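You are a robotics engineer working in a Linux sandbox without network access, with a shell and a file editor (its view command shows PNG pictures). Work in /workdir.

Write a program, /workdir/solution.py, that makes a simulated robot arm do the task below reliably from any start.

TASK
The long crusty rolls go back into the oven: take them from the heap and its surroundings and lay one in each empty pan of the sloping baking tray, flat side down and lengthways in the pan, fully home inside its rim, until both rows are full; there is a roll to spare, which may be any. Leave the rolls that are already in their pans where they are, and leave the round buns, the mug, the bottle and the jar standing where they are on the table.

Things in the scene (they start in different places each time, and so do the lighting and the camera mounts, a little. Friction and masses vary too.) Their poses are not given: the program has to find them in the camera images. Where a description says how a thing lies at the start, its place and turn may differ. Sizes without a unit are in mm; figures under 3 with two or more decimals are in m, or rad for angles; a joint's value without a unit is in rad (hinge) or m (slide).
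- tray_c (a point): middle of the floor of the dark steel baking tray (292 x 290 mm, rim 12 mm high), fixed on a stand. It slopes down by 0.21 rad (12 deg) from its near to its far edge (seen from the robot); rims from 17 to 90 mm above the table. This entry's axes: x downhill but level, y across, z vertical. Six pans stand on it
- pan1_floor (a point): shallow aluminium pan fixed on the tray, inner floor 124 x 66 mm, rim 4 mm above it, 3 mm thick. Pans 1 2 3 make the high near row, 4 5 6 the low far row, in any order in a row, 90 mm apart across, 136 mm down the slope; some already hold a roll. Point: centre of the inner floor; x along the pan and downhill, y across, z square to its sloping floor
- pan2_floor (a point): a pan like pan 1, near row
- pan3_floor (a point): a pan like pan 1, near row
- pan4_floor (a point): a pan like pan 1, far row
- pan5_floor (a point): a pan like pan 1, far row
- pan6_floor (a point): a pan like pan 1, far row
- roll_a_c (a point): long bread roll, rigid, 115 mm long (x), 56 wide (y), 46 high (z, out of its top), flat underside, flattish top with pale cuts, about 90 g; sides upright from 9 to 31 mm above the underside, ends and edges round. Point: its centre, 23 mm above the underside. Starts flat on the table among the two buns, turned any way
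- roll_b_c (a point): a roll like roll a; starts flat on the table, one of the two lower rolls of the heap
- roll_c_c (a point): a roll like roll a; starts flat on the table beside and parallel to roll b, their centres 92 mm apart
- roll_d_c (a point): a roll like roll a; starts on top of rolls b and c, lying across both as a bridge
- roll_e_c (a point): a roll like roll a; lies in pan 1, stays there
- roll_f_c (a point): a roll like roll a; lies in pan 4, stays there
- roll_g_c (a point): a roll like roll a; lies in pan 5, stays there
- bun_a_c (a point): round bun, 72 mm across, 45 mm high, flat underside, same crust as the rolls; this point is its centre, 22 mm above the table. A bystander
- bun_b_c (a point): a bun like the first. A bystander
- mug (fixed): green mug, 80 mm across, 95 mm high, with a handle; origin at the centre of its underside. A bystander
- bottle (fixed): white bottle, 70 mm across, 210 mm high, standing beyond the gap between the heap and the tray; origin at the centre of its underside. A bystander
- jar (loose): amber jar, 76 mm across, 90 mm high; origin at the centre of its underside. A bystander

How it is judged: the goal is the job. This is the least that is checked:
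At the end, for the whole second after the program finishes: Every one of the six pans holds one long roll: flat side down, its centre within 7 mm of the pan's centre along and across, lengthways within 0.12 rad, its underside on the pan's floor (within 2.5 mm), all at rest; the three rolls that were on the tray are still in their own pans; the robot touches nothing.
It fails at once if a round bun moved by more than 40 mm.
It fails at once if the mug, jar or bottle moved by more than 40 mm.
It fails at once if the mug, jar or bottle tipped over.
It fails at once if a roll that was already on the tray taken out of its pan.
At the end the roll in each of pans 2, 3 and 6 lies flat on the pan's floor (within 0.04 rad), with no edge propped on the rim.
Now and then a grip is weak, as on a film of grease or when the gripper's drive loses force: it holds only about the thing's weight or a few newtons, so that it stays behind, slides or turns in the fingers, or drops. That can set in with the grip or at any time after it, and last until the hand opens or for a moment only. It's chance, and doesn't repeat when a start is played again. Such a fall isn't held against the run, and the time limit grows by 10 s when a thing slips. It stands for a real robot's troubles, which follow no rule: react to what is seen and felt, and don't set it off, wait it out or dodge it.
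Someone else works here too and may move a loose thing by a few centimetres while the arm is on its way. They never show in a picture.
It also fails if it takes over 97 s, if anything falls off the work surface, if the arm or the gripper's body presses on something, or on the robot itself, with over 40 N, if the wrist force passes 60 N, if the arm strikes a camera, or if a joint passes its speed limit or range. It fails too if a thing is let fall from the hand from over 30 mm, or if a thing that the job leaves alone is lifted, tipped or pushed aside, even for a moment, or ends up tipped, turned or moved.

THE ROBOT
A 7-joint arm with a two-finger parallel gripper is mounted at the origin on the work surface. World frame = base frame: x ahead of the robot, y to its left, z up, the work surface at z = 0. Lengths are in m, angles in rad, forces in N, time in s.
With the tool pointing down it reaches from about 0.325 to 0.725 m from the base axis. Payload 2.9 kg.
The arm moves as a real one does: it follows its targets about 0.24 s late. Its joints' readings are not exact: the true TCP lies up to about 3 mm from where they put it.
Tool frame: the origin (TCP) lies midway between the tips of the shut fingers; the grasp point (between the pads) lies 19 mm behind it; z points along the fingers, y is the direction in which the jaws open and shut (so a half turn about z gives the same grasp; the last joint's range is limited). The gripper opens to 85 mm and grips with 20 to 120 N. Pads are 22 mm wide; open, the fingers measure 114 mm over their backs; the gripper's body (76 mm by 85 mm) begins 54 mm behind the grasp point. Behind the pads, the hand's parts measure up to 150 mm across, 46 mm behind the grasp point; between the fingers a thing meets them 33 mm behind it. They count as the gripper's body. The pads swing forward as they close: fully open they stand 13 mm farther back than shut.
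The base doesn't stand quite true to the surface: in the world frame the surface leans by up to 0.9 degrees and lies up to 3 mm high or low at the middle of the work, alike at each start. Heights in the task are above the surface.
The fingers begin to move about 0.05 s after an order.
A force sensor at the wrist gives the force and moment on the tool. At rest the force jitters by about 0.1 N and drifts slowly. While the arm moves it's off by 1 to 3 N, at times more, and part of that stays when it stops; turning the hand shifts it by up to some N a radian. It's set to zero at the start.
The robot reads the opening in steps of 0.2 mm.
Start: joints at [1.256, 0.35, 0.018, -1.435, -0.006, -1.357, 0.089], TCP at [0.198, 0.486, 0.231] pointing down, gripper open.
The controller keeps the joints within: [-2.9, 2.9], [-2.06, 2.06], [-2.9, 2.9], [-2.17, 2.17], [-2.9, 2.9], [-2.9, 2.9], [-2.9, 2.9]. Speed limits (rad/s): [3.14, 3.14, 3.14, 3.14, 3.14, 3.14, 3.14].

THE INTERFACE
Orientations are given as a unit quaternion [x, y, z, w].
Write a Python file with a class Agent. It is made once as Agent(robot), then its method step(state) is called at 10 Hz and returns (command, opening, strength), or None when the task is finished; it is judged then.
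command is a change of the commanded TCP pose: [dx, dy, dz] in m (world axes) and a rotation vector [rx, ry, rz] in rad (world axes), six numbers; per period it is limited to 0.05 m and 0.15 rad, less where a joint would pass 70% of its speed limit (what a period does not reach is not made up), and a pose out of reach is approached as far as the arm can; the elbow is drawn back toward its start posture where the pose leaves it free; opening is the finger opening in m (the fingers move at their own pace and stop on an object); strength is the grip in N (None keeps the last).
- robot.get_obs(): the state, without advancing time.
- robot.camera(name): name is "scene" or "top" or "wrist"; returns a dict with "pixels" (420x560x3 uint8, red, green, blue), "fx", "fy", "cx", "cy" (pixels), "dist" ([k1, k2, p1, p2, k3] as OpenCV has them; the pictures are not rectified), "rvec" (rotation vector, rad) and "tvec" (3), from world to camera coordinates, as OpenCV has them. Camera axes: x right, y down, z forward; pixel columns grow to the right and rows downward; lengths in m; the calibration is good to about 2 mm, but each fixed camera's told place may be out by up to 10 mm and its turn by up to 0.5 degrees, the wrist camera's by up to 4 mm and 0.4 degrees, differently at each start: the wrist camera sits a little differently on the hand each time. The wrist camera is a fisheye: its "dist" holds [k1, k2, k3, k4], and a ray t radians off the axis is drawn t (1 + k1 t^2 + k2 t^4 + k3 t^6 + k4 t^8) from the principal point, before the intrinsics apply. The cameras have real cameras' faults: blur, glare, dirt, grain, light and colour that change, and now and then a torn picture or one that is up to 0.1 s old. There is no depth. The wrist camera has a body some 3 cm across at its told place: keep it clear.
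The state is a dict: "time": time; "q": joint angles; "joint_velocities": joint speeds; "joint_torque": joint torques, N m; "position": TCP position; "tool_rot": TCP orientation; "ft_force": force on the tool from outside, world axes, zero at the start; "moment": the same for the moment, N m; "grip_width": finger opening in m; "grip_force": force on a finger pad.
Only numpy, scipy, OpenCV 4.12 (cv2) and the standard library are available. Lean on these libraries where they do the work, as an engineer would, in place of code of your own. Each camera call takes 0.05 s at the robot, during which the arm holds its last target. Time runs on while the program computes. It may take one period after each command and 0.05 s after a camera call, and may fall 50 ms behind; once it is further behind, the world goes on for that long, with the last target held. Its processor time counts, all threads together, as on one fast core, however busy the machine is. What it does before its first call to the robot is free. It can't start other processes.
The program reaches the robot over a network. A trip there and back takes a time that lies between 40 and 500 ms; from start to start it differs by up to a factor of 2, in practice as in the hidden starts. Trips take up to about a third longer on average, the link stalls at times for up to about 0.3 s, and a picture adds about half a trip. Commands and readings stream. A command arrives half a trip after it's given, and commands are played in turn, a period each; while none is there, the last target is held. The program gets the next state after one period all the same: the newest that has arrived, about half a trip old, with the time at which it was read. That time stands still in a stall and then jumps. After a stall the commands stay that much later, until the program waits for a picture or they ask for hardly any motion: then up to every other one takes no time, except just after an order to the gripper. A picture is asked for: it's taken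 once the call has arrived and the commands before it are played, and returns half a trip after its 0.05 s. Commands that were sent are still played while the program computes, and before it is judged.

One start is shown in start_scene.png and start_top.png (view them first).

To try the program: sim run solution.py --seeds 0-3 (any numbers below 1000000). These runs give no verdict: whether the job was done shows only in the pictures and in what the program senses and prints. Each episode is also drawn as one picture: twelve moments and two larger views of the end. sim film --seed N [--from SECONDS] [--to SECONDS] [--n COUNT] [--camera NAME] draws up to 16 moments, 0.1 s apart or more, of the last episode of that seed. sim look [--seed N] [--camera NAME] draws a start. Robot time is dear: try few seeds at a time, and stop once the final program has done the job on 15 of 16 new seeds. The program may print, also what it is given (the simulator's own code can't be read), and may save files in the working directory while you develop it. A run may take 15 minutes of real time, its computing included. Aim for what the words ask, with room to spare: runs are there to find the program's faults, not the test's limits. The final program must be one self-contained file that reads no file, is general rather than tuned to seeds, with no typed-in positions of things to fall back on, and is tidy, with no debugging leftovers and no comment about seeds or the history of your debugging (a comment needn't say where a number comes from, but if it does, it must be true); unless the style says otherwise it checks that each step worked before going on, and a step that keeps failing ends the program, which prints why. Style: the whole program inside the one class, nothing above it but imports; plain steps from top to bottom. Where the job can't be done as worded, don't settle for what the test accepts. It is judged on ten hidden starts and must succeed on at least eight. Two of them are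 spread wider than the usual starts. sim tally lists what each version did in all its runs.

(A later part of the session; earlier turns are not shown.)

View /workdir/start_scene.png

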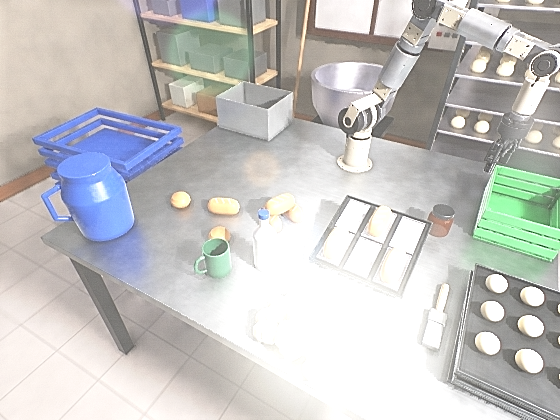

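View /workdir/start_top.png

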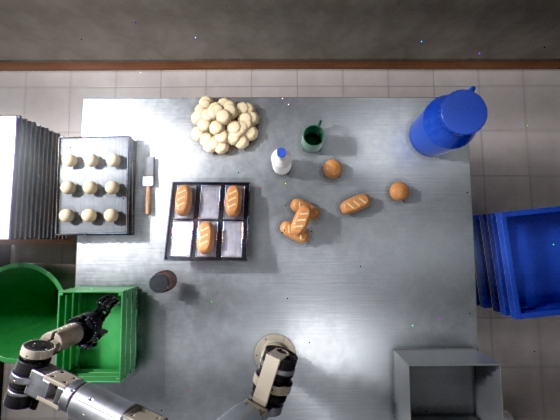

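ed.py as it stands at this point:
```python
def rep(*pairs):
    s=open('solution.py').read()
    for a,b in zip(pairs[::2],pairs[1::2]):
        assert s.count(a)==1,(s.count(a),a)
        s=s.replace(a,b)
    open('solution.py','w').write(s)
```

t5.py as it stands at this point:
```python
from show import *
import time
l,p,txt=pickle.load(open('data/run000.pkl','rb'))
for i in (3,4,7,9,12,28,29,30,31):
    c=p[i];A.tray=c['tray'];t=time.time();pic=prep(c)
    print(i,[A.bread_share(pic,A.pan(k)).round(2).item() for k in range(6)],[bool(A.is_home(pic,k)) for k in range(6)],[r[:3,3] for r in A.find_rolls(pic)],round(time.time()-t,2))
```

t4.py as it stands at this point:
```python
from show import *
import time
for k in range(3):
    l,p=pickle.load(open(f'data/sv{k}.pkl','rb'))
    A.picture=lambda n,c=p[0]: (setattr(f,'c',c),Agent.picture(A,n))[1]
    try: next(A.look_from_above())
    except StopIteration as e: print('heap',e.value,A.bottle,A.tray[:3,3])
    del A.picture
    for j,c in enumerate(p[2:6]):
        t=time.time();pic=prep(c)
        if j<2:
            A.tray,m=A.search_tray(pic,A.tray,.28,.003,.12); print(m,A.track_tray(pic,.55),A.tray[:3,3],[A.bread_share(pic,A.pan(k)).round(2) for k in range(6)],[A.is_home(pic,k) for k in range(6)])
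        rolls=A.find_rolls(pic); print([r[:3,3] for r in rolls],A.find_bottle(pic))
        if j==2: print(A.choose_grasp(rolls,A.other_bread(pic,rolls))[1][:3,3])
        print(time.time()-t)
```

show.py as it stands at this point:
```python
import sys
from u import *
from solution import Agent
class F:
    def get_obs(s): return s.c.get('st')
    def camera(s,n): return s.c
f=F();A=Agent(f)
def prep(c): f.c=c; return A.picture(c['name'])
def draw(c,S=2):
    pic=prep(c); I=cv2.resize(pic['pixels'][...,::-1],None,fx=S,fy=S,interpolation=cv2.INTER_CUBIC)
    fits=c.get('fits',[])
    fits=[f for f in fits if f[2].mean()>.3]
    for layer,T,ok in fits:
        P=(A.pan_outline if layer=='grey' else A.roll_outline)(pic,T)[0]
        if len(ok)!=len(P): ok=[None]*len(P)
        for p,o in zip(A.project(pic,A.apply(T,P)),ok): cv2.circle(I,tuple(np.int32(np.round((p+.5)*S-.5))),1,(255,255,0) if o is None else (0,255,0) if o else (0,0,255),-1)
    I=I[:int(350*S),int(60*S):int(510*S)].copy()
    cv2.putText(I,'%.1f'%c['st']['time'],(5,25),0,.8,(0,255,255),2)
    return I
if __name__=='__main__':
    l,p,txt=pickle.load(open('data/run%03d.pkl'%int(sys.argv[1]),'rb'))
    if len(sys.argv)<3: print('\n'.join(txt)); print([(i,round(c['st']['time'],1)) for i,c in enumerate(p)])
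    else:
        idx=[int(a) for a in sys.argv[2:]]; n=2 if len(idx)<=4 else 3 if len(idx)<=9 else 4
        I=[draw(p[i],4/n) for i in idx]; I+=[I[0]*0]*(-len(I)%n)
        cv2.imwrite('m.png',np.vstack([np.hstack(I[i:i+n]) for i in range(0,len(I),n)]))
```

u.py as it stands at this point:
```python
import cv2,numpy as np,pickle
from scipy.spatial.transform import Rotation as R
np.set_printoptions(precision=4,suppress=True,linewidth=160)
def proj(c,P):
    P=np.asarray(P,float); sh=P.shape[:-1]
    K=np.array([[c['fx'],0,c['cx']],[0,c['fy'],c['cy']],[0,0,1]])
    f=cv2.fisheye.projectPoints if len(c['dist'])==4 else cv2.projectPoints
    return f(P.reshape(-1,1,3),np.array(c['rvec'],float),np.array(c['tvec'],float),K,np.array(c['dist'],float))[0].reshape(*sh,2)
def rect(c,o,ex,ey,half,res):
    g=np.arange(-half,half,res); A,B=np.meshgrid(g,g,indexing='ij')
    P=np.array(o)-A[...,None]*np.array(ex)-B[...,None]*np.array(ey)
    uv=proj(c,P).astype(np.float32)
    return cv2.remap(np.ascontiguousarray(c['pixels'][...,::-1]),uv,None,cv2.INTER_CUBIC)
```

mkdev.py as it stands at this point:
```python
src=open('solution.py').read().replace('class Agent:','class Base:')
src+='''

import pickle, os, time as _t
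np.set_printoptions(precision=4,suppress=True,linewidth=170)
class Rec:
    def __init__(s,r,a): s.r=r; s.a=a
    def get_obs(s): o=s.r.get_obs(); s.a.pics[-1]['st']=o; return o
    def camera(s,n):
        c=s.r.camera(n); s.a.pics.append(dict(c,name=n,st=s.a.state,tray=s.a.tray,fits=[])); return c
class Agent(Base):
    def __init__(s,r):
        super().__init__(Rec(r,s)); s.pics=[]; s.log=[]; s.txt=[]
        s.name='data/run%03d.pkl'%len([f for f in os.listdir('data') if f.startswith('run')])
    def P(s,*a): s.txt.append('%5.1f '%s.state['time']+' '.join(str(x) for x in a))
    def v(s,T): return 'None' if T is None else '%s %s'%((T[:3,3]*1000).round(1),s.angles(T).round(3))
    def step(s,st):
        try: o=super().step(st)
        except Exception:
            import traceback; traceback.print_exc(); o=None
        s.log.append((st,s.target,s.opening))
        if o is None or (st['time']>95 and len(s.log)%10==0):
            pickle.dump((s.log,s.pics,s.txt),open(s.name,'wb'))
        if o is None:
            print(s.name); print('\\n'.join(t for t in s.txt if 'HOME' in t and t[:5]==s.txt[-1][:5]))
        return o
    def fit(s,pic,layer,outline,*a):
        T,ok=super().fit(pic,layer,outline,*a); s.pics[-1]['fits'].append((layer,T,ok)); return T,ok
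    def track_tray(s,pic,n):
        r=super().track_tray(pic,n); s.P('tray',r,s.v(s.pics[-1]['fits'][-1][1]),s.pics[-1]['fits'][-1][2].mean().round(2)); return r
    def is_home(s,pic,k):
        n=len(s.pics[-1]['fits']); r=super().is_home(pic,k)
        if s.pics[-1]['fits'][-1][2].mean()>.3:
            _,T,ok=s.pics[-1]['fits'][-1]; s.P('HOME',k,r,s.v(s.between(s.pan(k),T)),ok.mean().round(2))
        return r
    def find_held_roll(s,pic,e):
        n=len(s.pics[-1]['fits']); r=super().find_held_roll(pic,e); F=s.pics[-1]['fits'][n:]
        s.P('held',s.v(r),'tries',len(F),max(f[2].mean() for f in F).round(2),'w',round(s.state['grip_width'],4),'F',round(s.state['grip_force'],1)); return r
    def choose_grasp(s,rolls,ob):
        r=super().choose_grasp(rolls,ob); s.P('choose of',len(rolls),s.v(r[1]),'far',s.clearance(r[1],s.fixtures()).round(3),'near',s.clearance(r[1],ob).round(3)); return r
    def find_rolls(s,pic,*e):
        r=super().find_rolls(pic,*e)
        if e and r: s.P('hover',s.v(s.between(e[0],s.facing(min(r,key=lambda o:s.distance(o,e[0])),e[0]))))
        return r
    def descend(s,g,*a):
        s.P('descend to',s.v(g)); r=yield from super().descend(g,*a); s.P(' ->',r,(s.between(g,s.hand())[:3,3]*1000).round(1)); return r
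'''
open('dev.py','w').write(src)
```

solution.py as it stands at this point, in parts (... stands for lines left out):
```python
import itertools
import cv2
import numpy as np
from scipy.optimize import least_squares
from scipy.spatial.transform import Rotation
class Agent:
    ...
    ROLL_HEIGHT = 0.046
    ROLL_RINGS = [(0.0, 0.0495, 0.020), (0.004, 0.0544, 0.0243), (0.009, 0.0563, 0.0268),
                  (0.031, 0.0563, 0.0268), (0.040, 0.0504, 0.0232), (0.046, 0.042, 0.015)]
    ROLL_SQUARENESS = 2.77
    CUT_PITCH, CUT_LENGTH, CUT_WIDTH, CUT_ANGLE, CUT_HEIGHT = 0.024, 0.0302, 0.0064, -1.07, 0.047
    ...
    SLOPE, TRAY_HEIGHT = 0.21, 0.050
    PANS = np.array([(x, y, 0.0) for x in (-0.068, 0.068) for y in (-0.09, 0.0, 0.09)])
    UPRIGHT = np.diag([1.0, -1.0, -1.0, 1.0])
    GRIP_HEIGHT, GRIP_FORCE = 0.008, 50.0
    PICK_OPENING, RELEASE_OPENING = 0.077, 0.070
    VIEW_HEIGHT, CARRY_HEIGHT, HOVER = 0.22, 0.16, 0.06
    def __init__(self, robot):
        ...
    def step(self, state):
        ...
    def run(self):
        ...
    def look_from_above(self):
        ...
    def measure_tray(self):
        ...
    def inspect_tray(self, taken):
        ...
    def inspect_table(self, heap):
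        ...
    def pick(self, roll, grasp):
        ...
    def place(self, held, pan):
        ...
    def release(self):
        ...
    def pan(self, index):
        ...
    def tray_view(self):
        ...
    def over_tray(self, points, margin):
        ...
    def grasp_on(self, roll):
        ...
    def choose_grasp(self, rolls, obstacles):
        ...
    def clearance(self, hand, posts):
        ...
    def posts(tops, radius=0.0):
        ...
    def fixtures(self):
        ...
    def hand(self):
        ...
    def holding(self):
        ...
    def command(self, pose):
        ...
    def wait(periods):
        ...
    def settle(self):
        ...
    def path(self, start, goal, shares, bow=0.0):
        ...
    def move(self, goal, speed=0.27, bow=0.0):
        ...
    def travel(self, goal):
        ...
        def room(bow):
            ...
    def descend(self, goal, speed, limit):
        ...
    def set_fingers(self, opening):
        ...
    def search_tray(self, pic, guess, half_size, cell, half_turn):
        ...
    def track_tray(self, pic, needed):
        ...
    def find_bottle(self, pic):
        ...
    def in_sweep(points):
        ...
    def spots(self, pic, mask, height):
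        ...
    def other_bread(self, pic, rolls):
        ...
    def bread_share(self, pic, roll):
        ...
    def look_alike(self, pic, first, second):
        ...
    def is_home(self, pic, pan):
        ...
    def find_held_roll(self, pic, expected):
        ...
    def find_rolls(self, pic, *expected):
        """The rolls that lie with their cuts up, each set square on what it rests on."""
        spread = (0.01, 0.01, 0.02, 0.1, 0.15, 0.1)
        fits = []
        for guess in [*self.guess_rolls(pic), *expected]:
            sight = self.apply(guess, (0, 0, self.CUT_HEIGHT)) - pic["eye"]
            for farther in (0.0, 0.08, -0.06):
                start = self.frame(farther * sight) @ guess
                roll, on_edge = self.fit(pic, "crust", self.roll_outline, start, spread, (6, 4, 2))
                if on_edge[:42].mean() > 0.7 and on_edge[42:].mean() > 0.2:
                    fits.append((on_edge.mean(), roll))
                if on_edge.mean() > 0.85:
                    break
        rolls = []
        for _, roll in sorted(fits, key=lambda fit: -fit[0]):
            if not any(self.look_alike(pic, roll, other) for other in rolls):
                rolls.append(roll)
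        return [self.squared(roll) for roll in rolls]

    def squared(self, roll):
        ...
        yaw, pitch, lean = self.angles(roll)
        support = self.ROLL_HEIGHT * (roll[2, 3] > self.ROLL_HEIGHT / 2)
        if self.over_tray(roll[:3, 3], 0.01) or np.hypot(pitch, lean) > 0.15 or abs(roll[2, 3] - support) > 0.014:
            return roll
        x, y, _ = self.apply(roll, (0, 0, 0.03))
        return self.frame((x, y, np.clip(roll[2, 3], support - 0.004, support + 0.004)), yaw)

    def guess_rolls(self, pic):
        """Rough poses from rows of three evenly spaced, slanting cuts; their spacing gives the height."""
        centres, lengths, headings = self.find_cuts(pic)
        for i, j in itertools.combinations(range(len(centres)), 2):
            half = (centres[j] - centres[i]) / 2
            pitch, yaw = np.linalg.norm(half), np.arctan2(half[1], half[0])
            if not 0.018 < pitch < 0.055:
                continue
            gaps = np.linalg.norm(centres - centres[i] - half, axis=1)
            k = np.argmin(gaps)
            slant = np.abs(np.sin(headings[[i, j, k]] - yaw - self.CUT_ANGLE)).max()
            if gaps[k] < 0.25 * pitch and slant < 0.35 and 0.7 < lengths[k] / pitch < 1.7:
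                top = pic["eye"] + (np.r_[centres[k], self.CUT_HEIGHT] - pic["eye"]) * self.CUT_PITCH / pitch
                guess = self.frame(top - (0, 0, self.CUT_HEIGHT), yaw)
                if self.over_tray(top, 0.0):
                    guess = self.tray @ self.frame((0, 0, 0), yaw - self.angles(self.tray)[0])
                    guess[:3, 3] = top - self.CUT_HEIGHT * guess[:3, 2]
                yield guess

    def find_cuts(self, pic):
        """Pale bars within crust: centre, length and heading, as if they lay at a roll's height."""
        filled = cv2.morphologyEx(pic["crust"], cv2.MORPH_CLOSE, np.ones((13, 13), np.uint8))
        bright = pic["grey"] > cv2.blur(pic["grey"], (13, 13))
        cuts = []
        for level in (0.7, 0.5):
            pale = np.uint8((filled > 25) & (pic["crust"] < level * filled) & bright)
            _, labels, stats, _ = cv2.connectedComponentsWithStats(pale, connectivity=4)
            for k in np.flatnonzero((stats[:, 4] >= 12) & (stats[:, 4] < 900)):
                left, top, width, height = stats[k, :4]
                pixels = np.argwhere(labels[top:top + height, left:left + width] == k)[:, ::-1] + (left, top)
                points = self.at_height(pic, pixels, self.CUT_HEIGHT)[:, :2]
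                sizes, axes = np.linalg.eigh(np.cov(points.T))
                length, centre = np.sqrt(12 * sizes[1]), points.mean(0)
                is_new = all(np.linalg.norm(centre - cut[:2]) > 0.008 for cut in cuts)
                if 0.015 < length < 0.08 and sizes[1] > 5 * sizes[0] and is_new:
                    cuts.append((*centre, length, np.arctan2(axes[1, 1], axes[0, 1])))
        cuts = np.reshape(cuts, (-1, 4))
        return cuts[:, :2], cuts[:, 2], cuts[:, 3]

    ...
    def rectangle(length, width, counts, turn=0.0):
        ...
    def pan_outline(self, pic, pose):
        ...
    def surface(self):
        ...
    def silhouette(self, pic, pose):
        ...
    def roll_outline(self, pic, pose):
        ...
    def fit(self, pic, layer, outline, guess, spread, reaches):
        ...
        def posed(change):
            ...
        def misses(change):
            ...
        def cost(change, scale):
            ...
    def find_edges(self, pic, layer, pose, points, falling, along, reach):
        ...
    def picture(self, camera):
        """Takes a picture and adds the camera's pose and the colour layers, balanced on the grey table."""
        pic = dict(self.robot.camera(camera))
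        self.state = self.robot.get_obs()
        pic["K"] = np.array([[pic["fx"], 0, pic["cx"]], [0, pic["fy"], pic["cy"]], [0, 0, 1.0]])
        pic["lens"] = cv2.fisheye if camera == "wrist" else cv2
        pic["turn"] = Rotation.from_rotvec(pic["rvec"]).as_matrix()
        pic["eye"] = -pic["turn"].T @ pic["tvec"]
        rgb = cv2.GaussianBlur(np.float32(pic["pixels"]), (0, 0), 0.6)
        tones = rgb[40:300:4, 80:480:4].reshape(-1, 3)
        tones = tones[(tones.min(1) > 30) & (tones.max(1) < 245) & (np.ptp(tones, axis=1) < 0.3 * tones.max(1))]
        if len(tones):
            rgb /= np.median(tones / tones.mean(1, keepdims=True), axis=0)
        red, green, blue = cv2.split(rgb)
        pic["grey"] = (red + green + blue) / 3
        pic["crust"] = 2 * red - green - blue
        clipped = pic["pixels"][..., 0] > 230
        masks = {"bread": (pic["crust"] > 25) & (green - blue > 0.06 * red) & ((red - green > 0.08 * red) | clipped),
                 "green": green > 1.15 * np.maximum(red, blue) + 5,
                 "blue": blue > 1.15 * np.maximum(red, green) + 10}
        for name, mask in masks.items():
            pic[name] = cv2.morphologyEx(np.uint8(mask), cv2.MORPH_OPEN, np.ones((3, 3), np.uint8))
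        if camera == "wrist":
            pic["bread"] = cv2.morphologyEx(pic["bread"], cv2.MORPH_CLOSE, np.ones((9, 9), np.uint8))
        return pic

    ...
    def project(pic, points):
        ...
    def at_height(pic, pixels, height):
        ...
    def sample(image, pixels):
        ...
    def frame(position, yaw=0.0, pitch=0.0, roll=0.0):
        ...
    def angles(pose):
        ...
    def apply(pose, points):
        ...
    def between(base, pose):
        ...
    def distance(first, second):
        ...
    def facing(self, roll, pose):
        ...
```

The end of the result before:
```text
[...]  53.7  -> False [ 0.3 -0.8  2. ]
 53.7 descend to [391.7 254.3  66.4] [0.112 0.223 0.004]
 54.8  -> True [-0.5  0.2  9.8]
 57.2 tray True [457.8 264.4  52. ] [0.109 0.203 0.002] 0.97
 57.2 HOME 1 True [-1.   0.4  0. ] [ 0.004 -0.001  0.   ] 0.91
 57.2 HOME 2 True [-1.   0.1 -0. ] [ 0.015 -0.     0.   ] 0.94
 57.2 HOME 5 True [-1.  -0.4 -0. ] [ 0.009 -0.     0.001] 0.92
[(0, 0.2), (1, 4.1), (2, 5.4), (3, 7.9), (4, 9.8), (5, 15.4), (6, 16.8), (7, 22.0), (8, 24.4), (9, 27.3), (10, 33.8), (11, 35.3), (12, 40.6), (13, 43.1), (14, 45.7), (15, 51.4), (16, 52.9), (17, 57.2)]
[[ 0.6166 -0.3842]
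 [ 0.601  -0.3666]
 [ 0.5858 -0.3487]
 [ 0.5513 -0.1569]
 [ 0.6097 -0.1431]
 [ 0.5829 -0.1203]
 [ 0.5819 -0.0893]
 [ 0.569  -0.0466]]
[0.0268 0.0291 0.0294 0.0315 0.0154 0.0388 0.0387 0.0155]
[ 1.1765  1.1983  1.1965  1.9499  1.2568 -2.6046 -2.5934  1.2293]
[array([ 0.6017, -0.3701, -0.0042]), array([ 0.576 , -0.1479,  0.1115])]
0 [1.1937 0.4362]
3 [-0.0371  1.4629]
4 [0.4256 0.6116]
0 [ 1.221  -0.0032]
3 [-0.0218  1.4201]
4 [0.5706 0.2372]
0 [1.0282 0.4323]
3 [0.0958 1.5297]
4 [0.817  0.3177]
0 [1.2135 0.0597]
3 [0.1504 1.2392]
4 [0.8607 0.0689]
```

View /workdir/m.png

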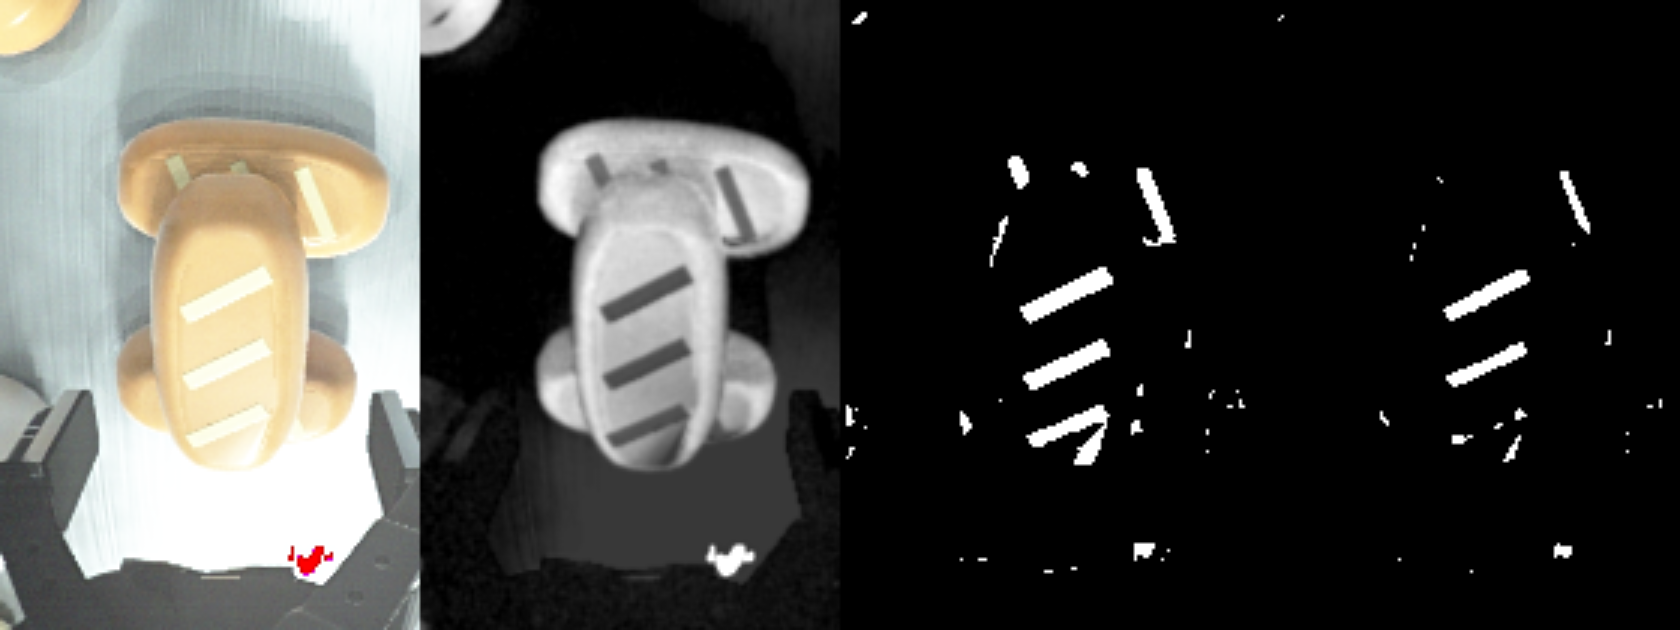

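```bash
cd /workdir; python3 - <<'E'
from ed import rep
s=open('solution.py').read()
def sect(a,b): return s[s.index(a):s.index(b)]
rep(sect('    def guess_rolls','    def find_cuts'),'''    def guess_rolls(self, pic):
        """Rough poses, likeliest first: a cut with a like one beside it may be a roll's middle cut."""
        centres, lengths, headings = self.find_cuts(pic)
        guesses = []
        for centre, length, heading in zip(centres, lengths, headings):
            yaw = heading - self.CUT_ANGLE
            along, across = np.abs((centres - centre) @ self.frame((0, 0, 0), yaw)[:2, :2]).T
            beside = (0.55 * length < along) & (along < 1.3 * length) & (across < 0.35 * along)
            beside &= np.abs(np.sin(headings - heading)) < 0.25
            if not beside.any():
                continue
            top = pic["eye"] + (np.r_[centre, self.CUT_HEIGHT] - pic["eye"]) * self.CUT_PITCH / along[beside].mean()
            guess = self.frame((0, 0, 0), yaw)
            if self.over_tray(top, 0.0):
                guess = self.tray @ self.frame((0, 0, 0), yaw - self.angles(self.tray)[0])
            guess[:3, 3] = top - self.CUT_HEIGHT * guess[:3, 2]
            if -0.07 < guess[2, 3] < 0.16:
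                guesses.append((beside.sum(), guess))
        return [guess for _, guess in sorted(guesses, key=lambda entry: -entry[0])]

''',
'''        for guess in [*self.guess_rolls(pic), *expected]:
''','''        for guess in [*expected, *self.guess_rolls(pic)]:
            if any(share > 0.7 and self.look_alike(pic, guess, roll) for share, roll in fits):
                continue
''',
'on_edge[:42].mean() > 0.7 and','on_edge[:42].mean() > 0.73 and',
'''            rgb /= np.median(tones / tones.mean(1, keepdims=True), axis=0)
''','''            tint = np.median(tones / tones.mean(1, keepdims=True), axis=0)
            rgb = np.minimum(rgb / tint, 255 / tint.max())
''')
s=open('mkdev.py').read()
s=s.replace("""        s.name='data/run%03d.pkl'%len([f for f in os.listdir('data') if f.startswith('run')])""","""        for i in range(1000):
            s.name='data/run%03d.pkl'%i
            try: open(s.name,'x').close(); break
            except FileExistsError: pass""")
open('mkdev.py','w').write(s)
E
python3 t5.py; python3 t4.py | grep array; python3 mkdev.py; sim run dev.py --seeds 103,106,109,116,127
```

```text
3 [0.79, 0.0, 0.0, 1.0, 1.0, 0.0] [False, False, False, False, False, False] [array([ 0.5998, -0.373 , -0.004 ]), array([ 0.5782, -0.1141,  0.042 ])] 0.3
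4 [0.0, 0.0, 0.0, 0.0, 0.0, 0.0] [False, False, False, False, False, False] [array([ 0.6015, -0.3696, -0.003 ]), array([ 0.5797, -0.1131,  0.0449])] 0.56
7 [1.0, 0.0, 0.82, 1.0, 1.0, 0.0] [True, False, True, True, True, False] [array([0.5275, 0.2154, 0.0411]), array([0.396 , 0.2253, 0.0627]), array([ 0.575 , -0.0737, -0.004 ]), array([0.5361, 0.3031, 0.0481])] 0.48
9 [1.0, 0.42, 1.0, 1.0, 1.0, 0.0] [False, False, False, False, False, False] [array([ 0.5998, -0.372 , -0.0013]), array([ 0.5755, -0.1631,  0.002 ]), array([ 0.5753, -0.0697, -0.0033])] 0.36
12 [1.0, 0.0, 0.73, 1.0, 1.0, 1.0] [True, False, True, True, True, True] [array([ 0.5737, -0.0673, -0.0023]), array([0.5278, 0.2156, 0.0411]), array([0.3953, 0.2245, 0.0612]), array([0.5364, 0.303 , 0.0479]), array([0.5494, 0.3912, 0.0401]), array([0.4187, 0.405 , 0.0709])] 0.85
28 [1.0, 0.0, 0.73, 1.0, 1.0, 1.0] [True, False, True, True, True, True] [array([ 0.5738, -0.068 , -0.0031]), array([0.5277, 0.2157, 0.0406]), array([0.5489, 0.3907, 0.0413]), array([0.3954, 0.2247, 0.0613]), array([0.5373, 0.3031, 0.0452])] 0.84
29 [1.0, 0.0, 1.0, 1.0, 1.0, 1.0] [True, False, True, True, True, True] [array([0.397 , 0.227 , 0.0672]), array([0.5284, 0.2118, 0.0381]), array([ 0.5744, -0.0694, -0.003 ]), array([0.5476, 0.3874, 0.0386]), array([0.5399, 0.297 , 0.0357])] 0.97
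30 [1.0, 0.0, 1.0, 1.0, 1.0, 1.0] [True, False, True, True, True, True] [array([0.3969, 0.2267, 0.0668]), array([0.5281, 0.2117, 0.0377]), array([ 0.5744, -0.0735, -0.004 ]), array([0.5476, 0.3885, 0.0399]), array([0.5386, 0.3011, 0.04  ])] 0.81
31 [1.0, 0.0, 1.0, 1.0, 1.0, 1.0] [True, False, True, True, True, True] [array([0.5284, 0.2114, 0.0379]), array([0.5485, 0.3881, 0.0378]), array([ 0.5745, -0.0669, -0.0015]), array([0.54  , 0.2974, 0.0364]), array([0.3973, 0.2266, 0.067 ]), array([0.4183, 0.4061, 0.0689])] 0.93
[array([0.403 , 0.1677, 0.0659]), array([0.5348, 0.1822, 0.0356]), array([0.5223, 0.272 , 0.0379]), array([ 0.5374, -0.0692,  0.042 ])] [[ 0.7346 -0.0467  0.205   0.035 ]]
[array([0.5351, 0.1834, 0.0383]), array([0.523 , 0.272 , 0.0391]), array([0.4028, 0.1675, 0.0659]), array([ 0.5362, -0.0686,  0.042 ])] []
[array([ 0.5517, -0.3368, -0.0017]), array([0.4042, 0.1682, 0.0675]), array([ 0.5393, -0.058 ,  0.042 ])] []
[array([ 0.5554, -0.3364, -0.0023])] [[ 0.7319 -0.0589  0.205   0.035 ]]
[array([0.4096, 0.3499, 0.0649]), array([0.5406, 0.336 , 0.0364]), array([0.5314, 0.2456, 0.0399])] [[0.6685 0.0047 0.205  0.035 ]]
[array([0.4106, 0.3498, 0.0661]), array([0.5329, 0.2449, 0.039 ])] []
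[array([ 0.6175, -0.2003, -0.0011]), array([ 0.4731, -0.2006,  0.042 ])] [[ 0.6723 -0.0039  0.205   0.035 ]]
[array([ 0.6186, -0.1957, -0.0029]), array([ 0.4738, -0.1948,  0.042 ])] [[ 0.6698 -0.0046  0.205   0.035 ]]
[array([0.4214, 0.2021, 0.0626]), array([0.5529, 0.1948, 0.0357]), array([0.5503, 0.1035, 0.0328])] [[ 0.712  -0.0121  0.205   0.035 ]]
[array([0.552 , 0.1948, 0.0376]), array([0.4224, 0.2017, 0.0636]), array([0.5492, 0.1036, 0.0344])] []
[array([ 0.5573, -0.3714, -0.004 ]), array([0.4257, 0.1999, 0.0653]), array([ 0.3947, -0.2075,  0.042 ])] [[ 0.7167 -0.0236  0.205   0.035 ]]
[array([ 0.5543, -0.372 , -0.004 ]), array([ 0.3912, -0.2063,  0.042 ])] [[ 0.6998 -0.0369  0.205   0.035 ]
seed 103: ran (56.92 s, 2.14 s of it while the program computed)
  peaks (forces smoothed over 0.04 s; joint_speed as a share of its limit): {'wrist_N': 22.62, 'joint_speed': 0.42}; upsets: ['roll_a was moved 18 mm at 9.1 s']
  printed:
    Done: every pan holds a roll.
    data/run004.pkl
     55.1 HOME 0 True [-2.3  0.8  0. ] [ 0.009 -0.     0.   ] 0.96
     55.1 HOME 2 True [-1.9  0.9  0. ] [ 0.006 -0.     0.   ] 0.94
     55.1 HOME 4 True [-1.8 -0.1  0. ] [ 0.007  0.    -0.   ] 0.94
seed 106: ran (58.23 s, 2.08 s of it while the program computed)
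  peaks (forces smoothed over 0.04 s; joint_speed as a share of its limit): {'wrist_N': 23.42, 'joint_speed': 0.42}
  printed:
    Done: every pan holds a roll.
    data/run002.pkl
     56.7 HOME 0 True [-1.4  1.2 -0. ] [-0.009 -0.    -0.   ] 0.92
     56.7 HOME 1 True [-0.9  0.2 -0. ] [ 0.003 -0.     0.   ] 0.92
     56.7 HOME 3 True [-1.5  1.  -0. ] [ 0.004 -0.    -0.   ] 0.91
seed 109: ran (61.06 s, 1.33 s of it while the program computed)
  peaks (forces smoothed over 0.04 s; joint_speed as a share of its limit): {'wrist_N': 16.06, 'joint_speed': 0.41}
  printed:
    Done: every pan holds a roll.
    data/run005.pkl
     59.3 HOME 0 True [-0.8 -0.3 -0. ] [ 0.014 -0.     0.   ] 0.89
     59.3 HOME 1 True [-0.9  0.2 -0. ] [ 0.011 -0.     0.   ] 0.87
     59.3 HOME 4 True [-1.6  1.   0. ] [ 0.01 -0.    0.  ] 0.9
seed 116: ran (69.04 s, 1.75 s of it while the program computed)
  peaks (forces smoothed over 0.04 s; joint_speed as a share of its limit): {'wrist_N': 20.12, 'joint_speed': 0.53}
  printed:
    The roll slipped out of the hand.
    Done: every pan holds a roll.
    data/run003.pkl
     67.4 HOME 1 True [-0.6  0.7  0. ] [ 0.002  0.    -0.   ] 0.94
     67.4 HOME 2 True [-0.7  0.9 -0. ] [0.003 0.    0.   ] 0.85
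     67.4 HOME 4 True [-1.4  0.1  0. ] [ 0.004  0.    -0.001] 0.94
seed 127: ran (62.09 s, 1.06 s of it while the program computed)
  peaks (forces smoothed over 0.04 s; joint_speed as a share of its limit): {'wrist_N': 16.52, 'joint_speed': 0.56}
  printed:
    Done: every pan holds a roll.
    data/run006.pkl
     60.5 HOME 0 True [-1.3 -0.2  0. ] [-0.001 -0.    -0.   ] 0.94
     60.5 HOME 2 True [-1.   1.2 -0. ] [ 0.006 -0.     0.   ] 0.88
     60.5 HOME 5 True [-0.5  0.3 -0. ] [-0.009 -0.001  0.001] 0.92
seed 103 drawn, picture: /workdir/pics/film_12_103.png
seed 106 drawn, picture: /workdir/pics/film_12_106.png
seed 109 drawn, picture: /workdir/pics/film_12_109.png
seed 116 drawn, picture: /workdir/pics/film_12_116.png
seed 127 drawn, picture: /workdir/pics/film_12_127.png
5 run
```

```bash
cd /workdir; python3 - <<'E'
from ed import rep
rep('''            rgb = np.minimum(rgb / tint, 255 / tint.max())
''','''            burnt_out = np.clip((rgb.min(2, keepdims=True) - 215) / 35, 0, 1)
            rgb /= tint + burnt_out * (1 - tint)
''')
E
python3 t5.py | cut -c1-400; for i in 2 3 4 5 6; do python3 show.py $i | grep -E "choose|hover|held|^\["; echo; done;  python3 -c "
from u import *
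l,p,t=pickle.load(open('data/run003.pkl','rb'))
print([(round(s['time'],1),round(s['grip_width']*1000,1),round(s['grip_force']),round(s['position'][2]*1000)) for s,T,o in l if o==0 and (s['grip_force']<50 or s['grip_width']<.054) and s['grip_width']<.076])
l,p,t=pickle.load(open('data/run004.pkl','rb'))
print([(round(s['time'],1),s['position']) for s,T,o in l if 8.5<s['time']<9.6])
for i in range(2,7):
  l,p,t=pickle.load(open('data/run%03d.pkl'%i,'rb'))
  print([(round(s['time'],1),int(np.linalg.norm(s['ft_force'])),o) for s,T,o in l if np.linalg.norm(s['ft_force'])>14], np.abs([s['q'] for s,_,_ in l]).max(0))
"
```

View /workdir/pics/film_12_116.png

```text
3 [0.79, 0.0, 0.0, 1.0, 1.0, 0.0] [False, False, False, False, True, False] [array([ 0.5999, -0.3731, -0.004 ]), array([ 0.5783, -0.1145,  0.042 ])] 0.29
4 [0.0, 0.0, 0.0, 0.0, 0.0, 0.0] [False, False, False, False, False, False] [array([ 0.6015, -0.3696, -0.003 ]), array([ 0.5798, -0.1128,  0.0443])] 0.49
7 [1.0, 0.0, 0.94, 1.0, 1.0, 0.0] [True, False, True, True, True, False] [array([0.5406, 0.2996, 0.0324]), array([ 0.5714, -0.1611, -0.0039]), array([0.5277, 0.2142, 0.0394]), array([0.3966, 0.2257, 0.0629])] 0.37
9 [1.0, 0.42, 1.0, 1.0, 1.0, 0.0] [False, False, False, False, False, False] [array([ 0.5997, -0.3723, -0.0015]), array([ 0.5732, -0.1635, -0.0022]), array([ 0.5755, -0.0697, -0.003 ])] 0.28
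12 [1.0, 0.0, 0.91, 1.0, 1.0, 1.0] [True, False, True, True, True, True] [array([0.5282, 0.2143, 0.0389]), array([0.5488, 0.3911, 0.0391]), array([0.3961, 0.2251, 0.0623]), array([0.5402, 0.3005, 0.0358])] 0.44
28 [1.0, 0.0, 0.94, 1.0, 1.0, 1.0] [True, False, True, True, True, True] [array([ 0.5741, -0.0701, -0.004 ]), array([0.5282, 0.213 , 0.0379]), array([0.5397, 0.3   , 0.0357]), array([0.5486, 0.3909, 0.0394]), array([0.3964, 0.2254, 0.0628])] 0.51
29 [1.0, 0.0, 1.0, 1.0, 1.0, 1.0] [True, False, True, True, True, True] [array([0.5286, 0.2117, 0.038 ]), array([ 0.5743, -0.0692, -0.0029]), array([0.5475, 0.3878, 0.0394]), array([0.5389, 0.2992, 0.0386]), array([0.3968, 0.2265, 0.0669])] 0.63
30 [1.0, 0.0, 1.0, 1.0, 1.0, 1.0] [True, False, True, True, True, True] [array([ 0.5743, -0.0717, -0.004 ]), array([0.397 , 0.2269, 0.0668]), array([0.5281, 0.2117, 0.0376]), array([0.5477, 0.3879, 0.0387]), array([0.5388, 0.2988, 0.038 ])] 0.54
31 [1.0, 0.0, 1.0, 1.0, 1.0, 1.0] [True, False, True, True, True, True] [array([0.5283, 0.2113, 0.0378]), array([0.5479, 0.3878, 0.0387]), array([0.5395, 0.2986, 0.0376]), array([ 0.5745, -0.0669, -0.0015]), array([0.3967, 0.2263, 0.0664])] 0.82
  8.1 choose of 2 [492.1 -82.4  50.1] [0.062 0.    0.   ] far 0.021 near 0.027
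 10.0 hover [-1.5  1.2  3.1] [-0.032  0.     0.   ]
 15.1 held [ 1.8 -1.  -8.7] [ 0.002 -0.018  0.007] tries 1 0.75 w 0.0549 F 55.2
 16.5 held [ 3.2 -1.4 -7.4] [-0.007 -0.028  0.002] tries 1 0.79 w 0.0549 F 55.2
 23.3 choose of 3 [449.5 -85.1   4.6] [-1.526  0.     0.   ] far 0.041 near 0.127
 26.4 hover [ 1.1 -1.1  2.6] [0.002 0.    0.   ]
 32.5 held [ 2.2 -0.7 -8. ] [-0.    -0.026  0.003] tries 1 0.66 w 0.0549 F 56.0
 34.0 held [ 2.  -0.9 -7.9] [-0.003 -0.02   0.005] tries 1 0.77 w 0.0549 F 56.0
 41.4 choose of 2 [541.  -82.3   7.9] [-1.492  0.     0.   ] far 0.049 near 0.11
 45.1 hover [-0.3 -1.  -0.1] [-0.001  0.     0.   ]
 50.6 held [ 1.2 -0.5 -8.3] [-0.002 -0.013  0.008] tries 1 0.74 w 0.0549 F 55.6
 52.1 held [ 1.7 -1.1 -8. ] [-0.003 -0.011  0.007] tries 1 0.77 w 0.0549 F 55.6
[(0, 0.2), (1, 4.7), (2, 5.8), (3, 8.1), (4, 10.0), (5, 15.1), (6, 16.5), (7, 21.1), (8, 23.3), (9, 26.4), (10, 32.5), (11, 34.0), (12, 38.7), (13, 41.4), (14, 45.1), (15, 50.6), (16, 52.1), (17, 56.7)]

  8.6 choose of 2 [ 439.4 -171.6   50. ] [-1.123  0.     0.   ] far 0.17 near 0.024
 11.2 hover [-2.5  2.   0. ] [-0.024  0.     0.   ]
 17.2 held [ 3.   1.6 -8.5] [-0.01  -0.022 -0.003] tries 1 0.69 w 0.0549 F 55.4
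 18.7 held [ 3.  2. -8.] [-0.014 -0.017  0.001] tries 1 0.74 w 0.0549 F 55.4
 26.7 choose of 3 [ 435.4 -127.5    4. ] [0.351 0.    0.   ] far 0.124 near 0.103
 28.9 hover [ 0.9 -1.6  1.6] [-0.005  0.     0.   ]
 34.9 held [-0.6  1.5 -9.7] [ 0.005 -0.023 -0.011] tries 1 0.68 w 0.0549 F 56.2
 36.7 held [ 0.   1.8 -9.2] [-0.008 -0.03  -0.005] tries 1 0.67 w 0.0549 F 56.2
 44.6 choose of 2 [ 574.3 -277.8    4.1] [0.322 0.    0.   ] far 0.159 near 0.007
 47.0 hover [-0.4 -2.4  1.9] [-0.019  0.     0.   ]
 52.8 choose of 2 [ 572.6 -275.9    4.4] [0.317 0.    0.   ] far 0.158 near 0.01
 55.3 hover [-0.3 -2.5  1.4] [-0.02  0.    0.  ]
 61.3 held [  0.3   2.4 -14.8] [-0.004 -0.028 -0.005] tries 1 0.65 w 0.0547 F 59.2
 63.0 held [  1.8   1.3 -13.8] [-0.006 -0.037 -0.005] tries 1 0.74 w 0.0547 F 59.2
[(0, 0.2), (1, 4.3), (2, 5.8), (3, 8.6), (4, 11.2), (5, 17.2), (6, 18.7), (7, 23.9), (8, 26.7), (9, 28.9), (10, 34.9), (11, 36.7), (12, 41.8), (13, 44.6), (14, 47.0), (15, 50.5), (16, 52.8), (17, 55.3), (18, 61.3), (19, 63.0), (20, 67.4)]

  8.3 choose of 2 [ 476.7 -223.1   50. ] [0.383 0.    0.   ] far 0.096 near 0.025
 10.0 hover [-1.3  0.5  0. ] [-0.02  0.    0.  ]
 15.5 held [ 2.9 -1.6 -6.6] [-0.001 -0.026 -0.003] tries 1 0.8 w 0.0549 F 54.8
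 17.0 held [ 3.4 -2.6 -6.3] [-0.006 -0.028 -0.006] tries 1 0.79 w 0.0549 F 54.7
 24.7 choose of 3 [ 440.  -243.7    4. ] [-1.113  0.     0.   ] far 0.137 near 0.093
 27.2 hover [ 1.9 -1.5  1.9] [-0.004  0.     0.   ]
 32.6 held [ 1.1 -1.1 -8.7] [-0.002 -0.016 -0.   ] tries 1 0.82 w 0.0549 F 56.0
 34.2 held [ 1.7 -1.7 -8.4] [-0.001 -0.021  0.002] tries 1 0.86 w 0.0549 F 56.0
 41.1 choose of 2 [ 523.6 -206.1    6.5] [-1.105  0.     0.   ] far 0.109 near 0.095
 44.0 hover [ 2.2 -1.1  0.9] [-0.002  0.     0.   ]
 49.3 held [ 1.6 -2.1 -9.1] [ 0.002 -0.022  0.006] tries 1 0.83 w 0.0549 F 56.1
 50.7 held [ 2.3 -2.7 -8.3] [ 0.001 -0.022  0.004] tries 1 0.82 w 0.0549 F 56.1
[(0, 0.2), (1, 4.9), (2, 6.2), (3, 8.3), (4, 10.0), (5, 15.5), (6, 17.0), (7, 22.4), (8, 24.7), (9, 27.2), (10, 32.6), (11, 34.2), (12, 38.9), (13, 41.1), (14, 44.0), (15, 49.3), (16, 50.7), (17, 55.1)]

  8.3 choose of 2 [ 578.7 -244.6   50. ] [0.532 0.    0.   ] far 0.069 near 0.025
 10.3 hover [-0.8 -0.8  3. ] [-0.006  0.     0.   ]
 15.6 held [ 1.7 -4.3 -8.5] [-0.01  -0.031 -0.004] tries 1 0.7 w 0.0549 F 54.4
 17.3 held [ 1.3 -4.5 -9.1] [-0.007 -0.03  -0.007] tries 1 0.74 w 0.0549 F 54.4
 24.7 choose of 3 [ 545.7 -273.6    4.6] [-1.095  0.     0.   ] far 0.125 near 0.051
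 27.5 hover [4.5 3.3 1.2] [0.001 0.    0.   ]
 34.0 held [ 1.9 -4.  -7.2] [-0.009 -0.021 -0.003] tries 1 0.74 w 0.0549 F 54.7
 35.6 held [ 2.1 -4.8 -7.1] [-0.01  -0.022  0.003] tries 1 0.75 w 0.0549 F 54.7
 43.7 choose of 2 [ 628.2 -232.5    6. ] [-1.103  0.     0.   ] far 0.063 near 0.057
 46.4 hover [4.8 3.1 1.3] [-0.001  0.     0.   ]
 52.3 held [ 0.8 -3.2 -8.2] [-0.005 -0.015  0.01 ] tries 1 0.67 w 0.0549 F 55.7
 54.3 held [ 1.2 -3.8 -8.3] [-0.01  -0.02   0.007] tries 1 0.74 w 0.0549 F 55.7
[(0, 0.2), (1, 4.1), (2, 5.2), (3, 8.3), (4, 10.3), (5, 15.6), (6, 17.3), (7, 21.7), (8, 24.7), (9, 27.5), (10, 34.0), (11, 35.6), (12, 40.5), (13, 43.7), (14, 46.4), (15, 52.3), (16, 54.3), (17, 59.3)]

  8.0 choose of 2 [ 637.1 -173.4   50. ] [0.165 0.    0.   ] far 0.043 near 0.029
 10.1 hover [2.5 0.7 0.1] [0.009 0.    0.   ]
 16.4 held [ 1.1  1.6 -7.8] [-0.003 -0.027  0.007] tries 1 0.7 w 0.0551 F 54.4
 17.9 held [ 1.7  0.6 -7.4] [-0.006 -0.027  0.007] tries 1 0.74 w 0.0551 F 54.4
 25.8 choose of 3 [ 604.4 -300.5    4. ] [0.169 0.    0.   ] far 0.172 near 0.007
 28.0 hover [-0.4  1.3  1.7] [-0.01  0.    0.  ]
 34.9 held [  0.5   1.7 -11.6] [-0.001 -0.026 -0.003] tries 1 0.78 w 0.0547 F 59.6
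 36.4 held [  0.4   1.1 -11.9] [-0.    -0.022  0.004] tries 1 0.79 w 0.0547 F 59.6
 45.0 choose of 2 [ 589.6 -180.1    6.2] [-1.422  0.     0.   ] far 0.085 near 0.127
 48.2 hover [ 0.5  1.4 -1. ] [-0.006  0.     0.   ]
 54.2 held [ 1.3  0.5 -8.3] [ 0.002 -0.022  0.014] tries 1 0.72 w 0.0549 F 55.8
 55.8 held [ 1.5  1.7 -8. ] [-0.003 -0.019  0.014] tries 1 0.72 w 0.0549 F 55.9
[(0, 0.2), (1, 4.3), (2, 5.3), (3, 8.0), (4, 10.1), (5, 16.4), (6, 17.9), (7, 23.0), (8, 25.8), (9, 28.0), (10, 34.9), (11, 36.4), (12, 42.0), (13, 45.0), (14, 48.2), (15, 54.2), (16, 55.8), (17, 60.5)]

[(13.1, 66.6, 0, 51), (31.0, 73.5, 0, 6), (31.1, 59.5, 0, 6), (48.8, 71.2, 0, 7), (48.9, 56.9, 0, 6), (49.2, 56.0, 6, 6), (49.3, 56.0, 4, 6), (49.4, 56.0, 4, 6), (49.5, 56.0, 4, 6), (49.6, 56.0, 4, 6), (49.7, 56.0, 3, 13), (49.8, 55.8, 3, 23), (49.9, 43.5, 0, 32), (50.0, 34.0, 0, 45), (50.1, 16.7, 0, 67), (50.2, 2.0, 0, 90), (50.6, 0.0, 0, 154), (50.7, 0.0, 0, 157), (50.7, 0.0, 0, 157), (57.2, 70.1, 0, 6), (57.3, 56.9, 0, 6), (57.9, 55.8, 10, 6), (58.0, 56.0, 4, 7)]
[(8.5, array([ 0.4364, -0.1941,  0.2195])), (8.6, array([ 0.4364, -0.1943,  0.2195])), (8.7, array([ 0.4365, -0.1945,  0.2194])), (8.8, array([ 0.4378, -0.1952,  0.2177])), (8.9, array([ 0.4453, -0.1974,  0.2038])), (9.0, array([ 0.4525, -0.1994,  0.1883])), (9.1, array([ 0.4613, -0.2065,  0.1641])), (9.2, array([ 0.4686, -0.2116,  0.1445])), (9.3, array([ 0.4745, -0.2166,  0.128 ])), (9.4, array([ 0.4765, -0.2204,  0.1197])), (9.5, array([ 0.4764, -0.2233,  0.1151]))]
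[(28.6, 15, 0.0), (28.7, 18, 0.0), (28.8, 22, 0.0), (28.9, 19, 0.0), (46.9, 15, 0.0), (47.3, 14, 0.0)] [1.252  0.88   0.3098 1.8874 0.1564 1.6625 1.4096]
[(13.4, 16, 0.0), (13.5, 17, 0.0), (13.6, 17, 0.0)] [1.2535 1.0464 0.3467 1.9228 0.1671 1.8598 0.8236]
[(29.1, 16, 0.0), (29.3, 16, 0.0), (29.3, 19, 0.0), (29.5, 19, 0.0), (46.1, 14, 0.0), (46.2, 16, 0.0)] [1.2521 0.903  0.3401 1.7532 0.1863 1.6878 0.8043]
[(29.4, 27, 0.0), (29.8, 16, 0.0)] [1.2541 0.9164 0.364  1.8532 0.1609 1.6744 0.8439]
[(30.0, 28, 0.0), (50.6, 16, 0.0)] [1.2539 1.0848 0.3212 1.5917 0.1789 1.8903 1.2097]
```

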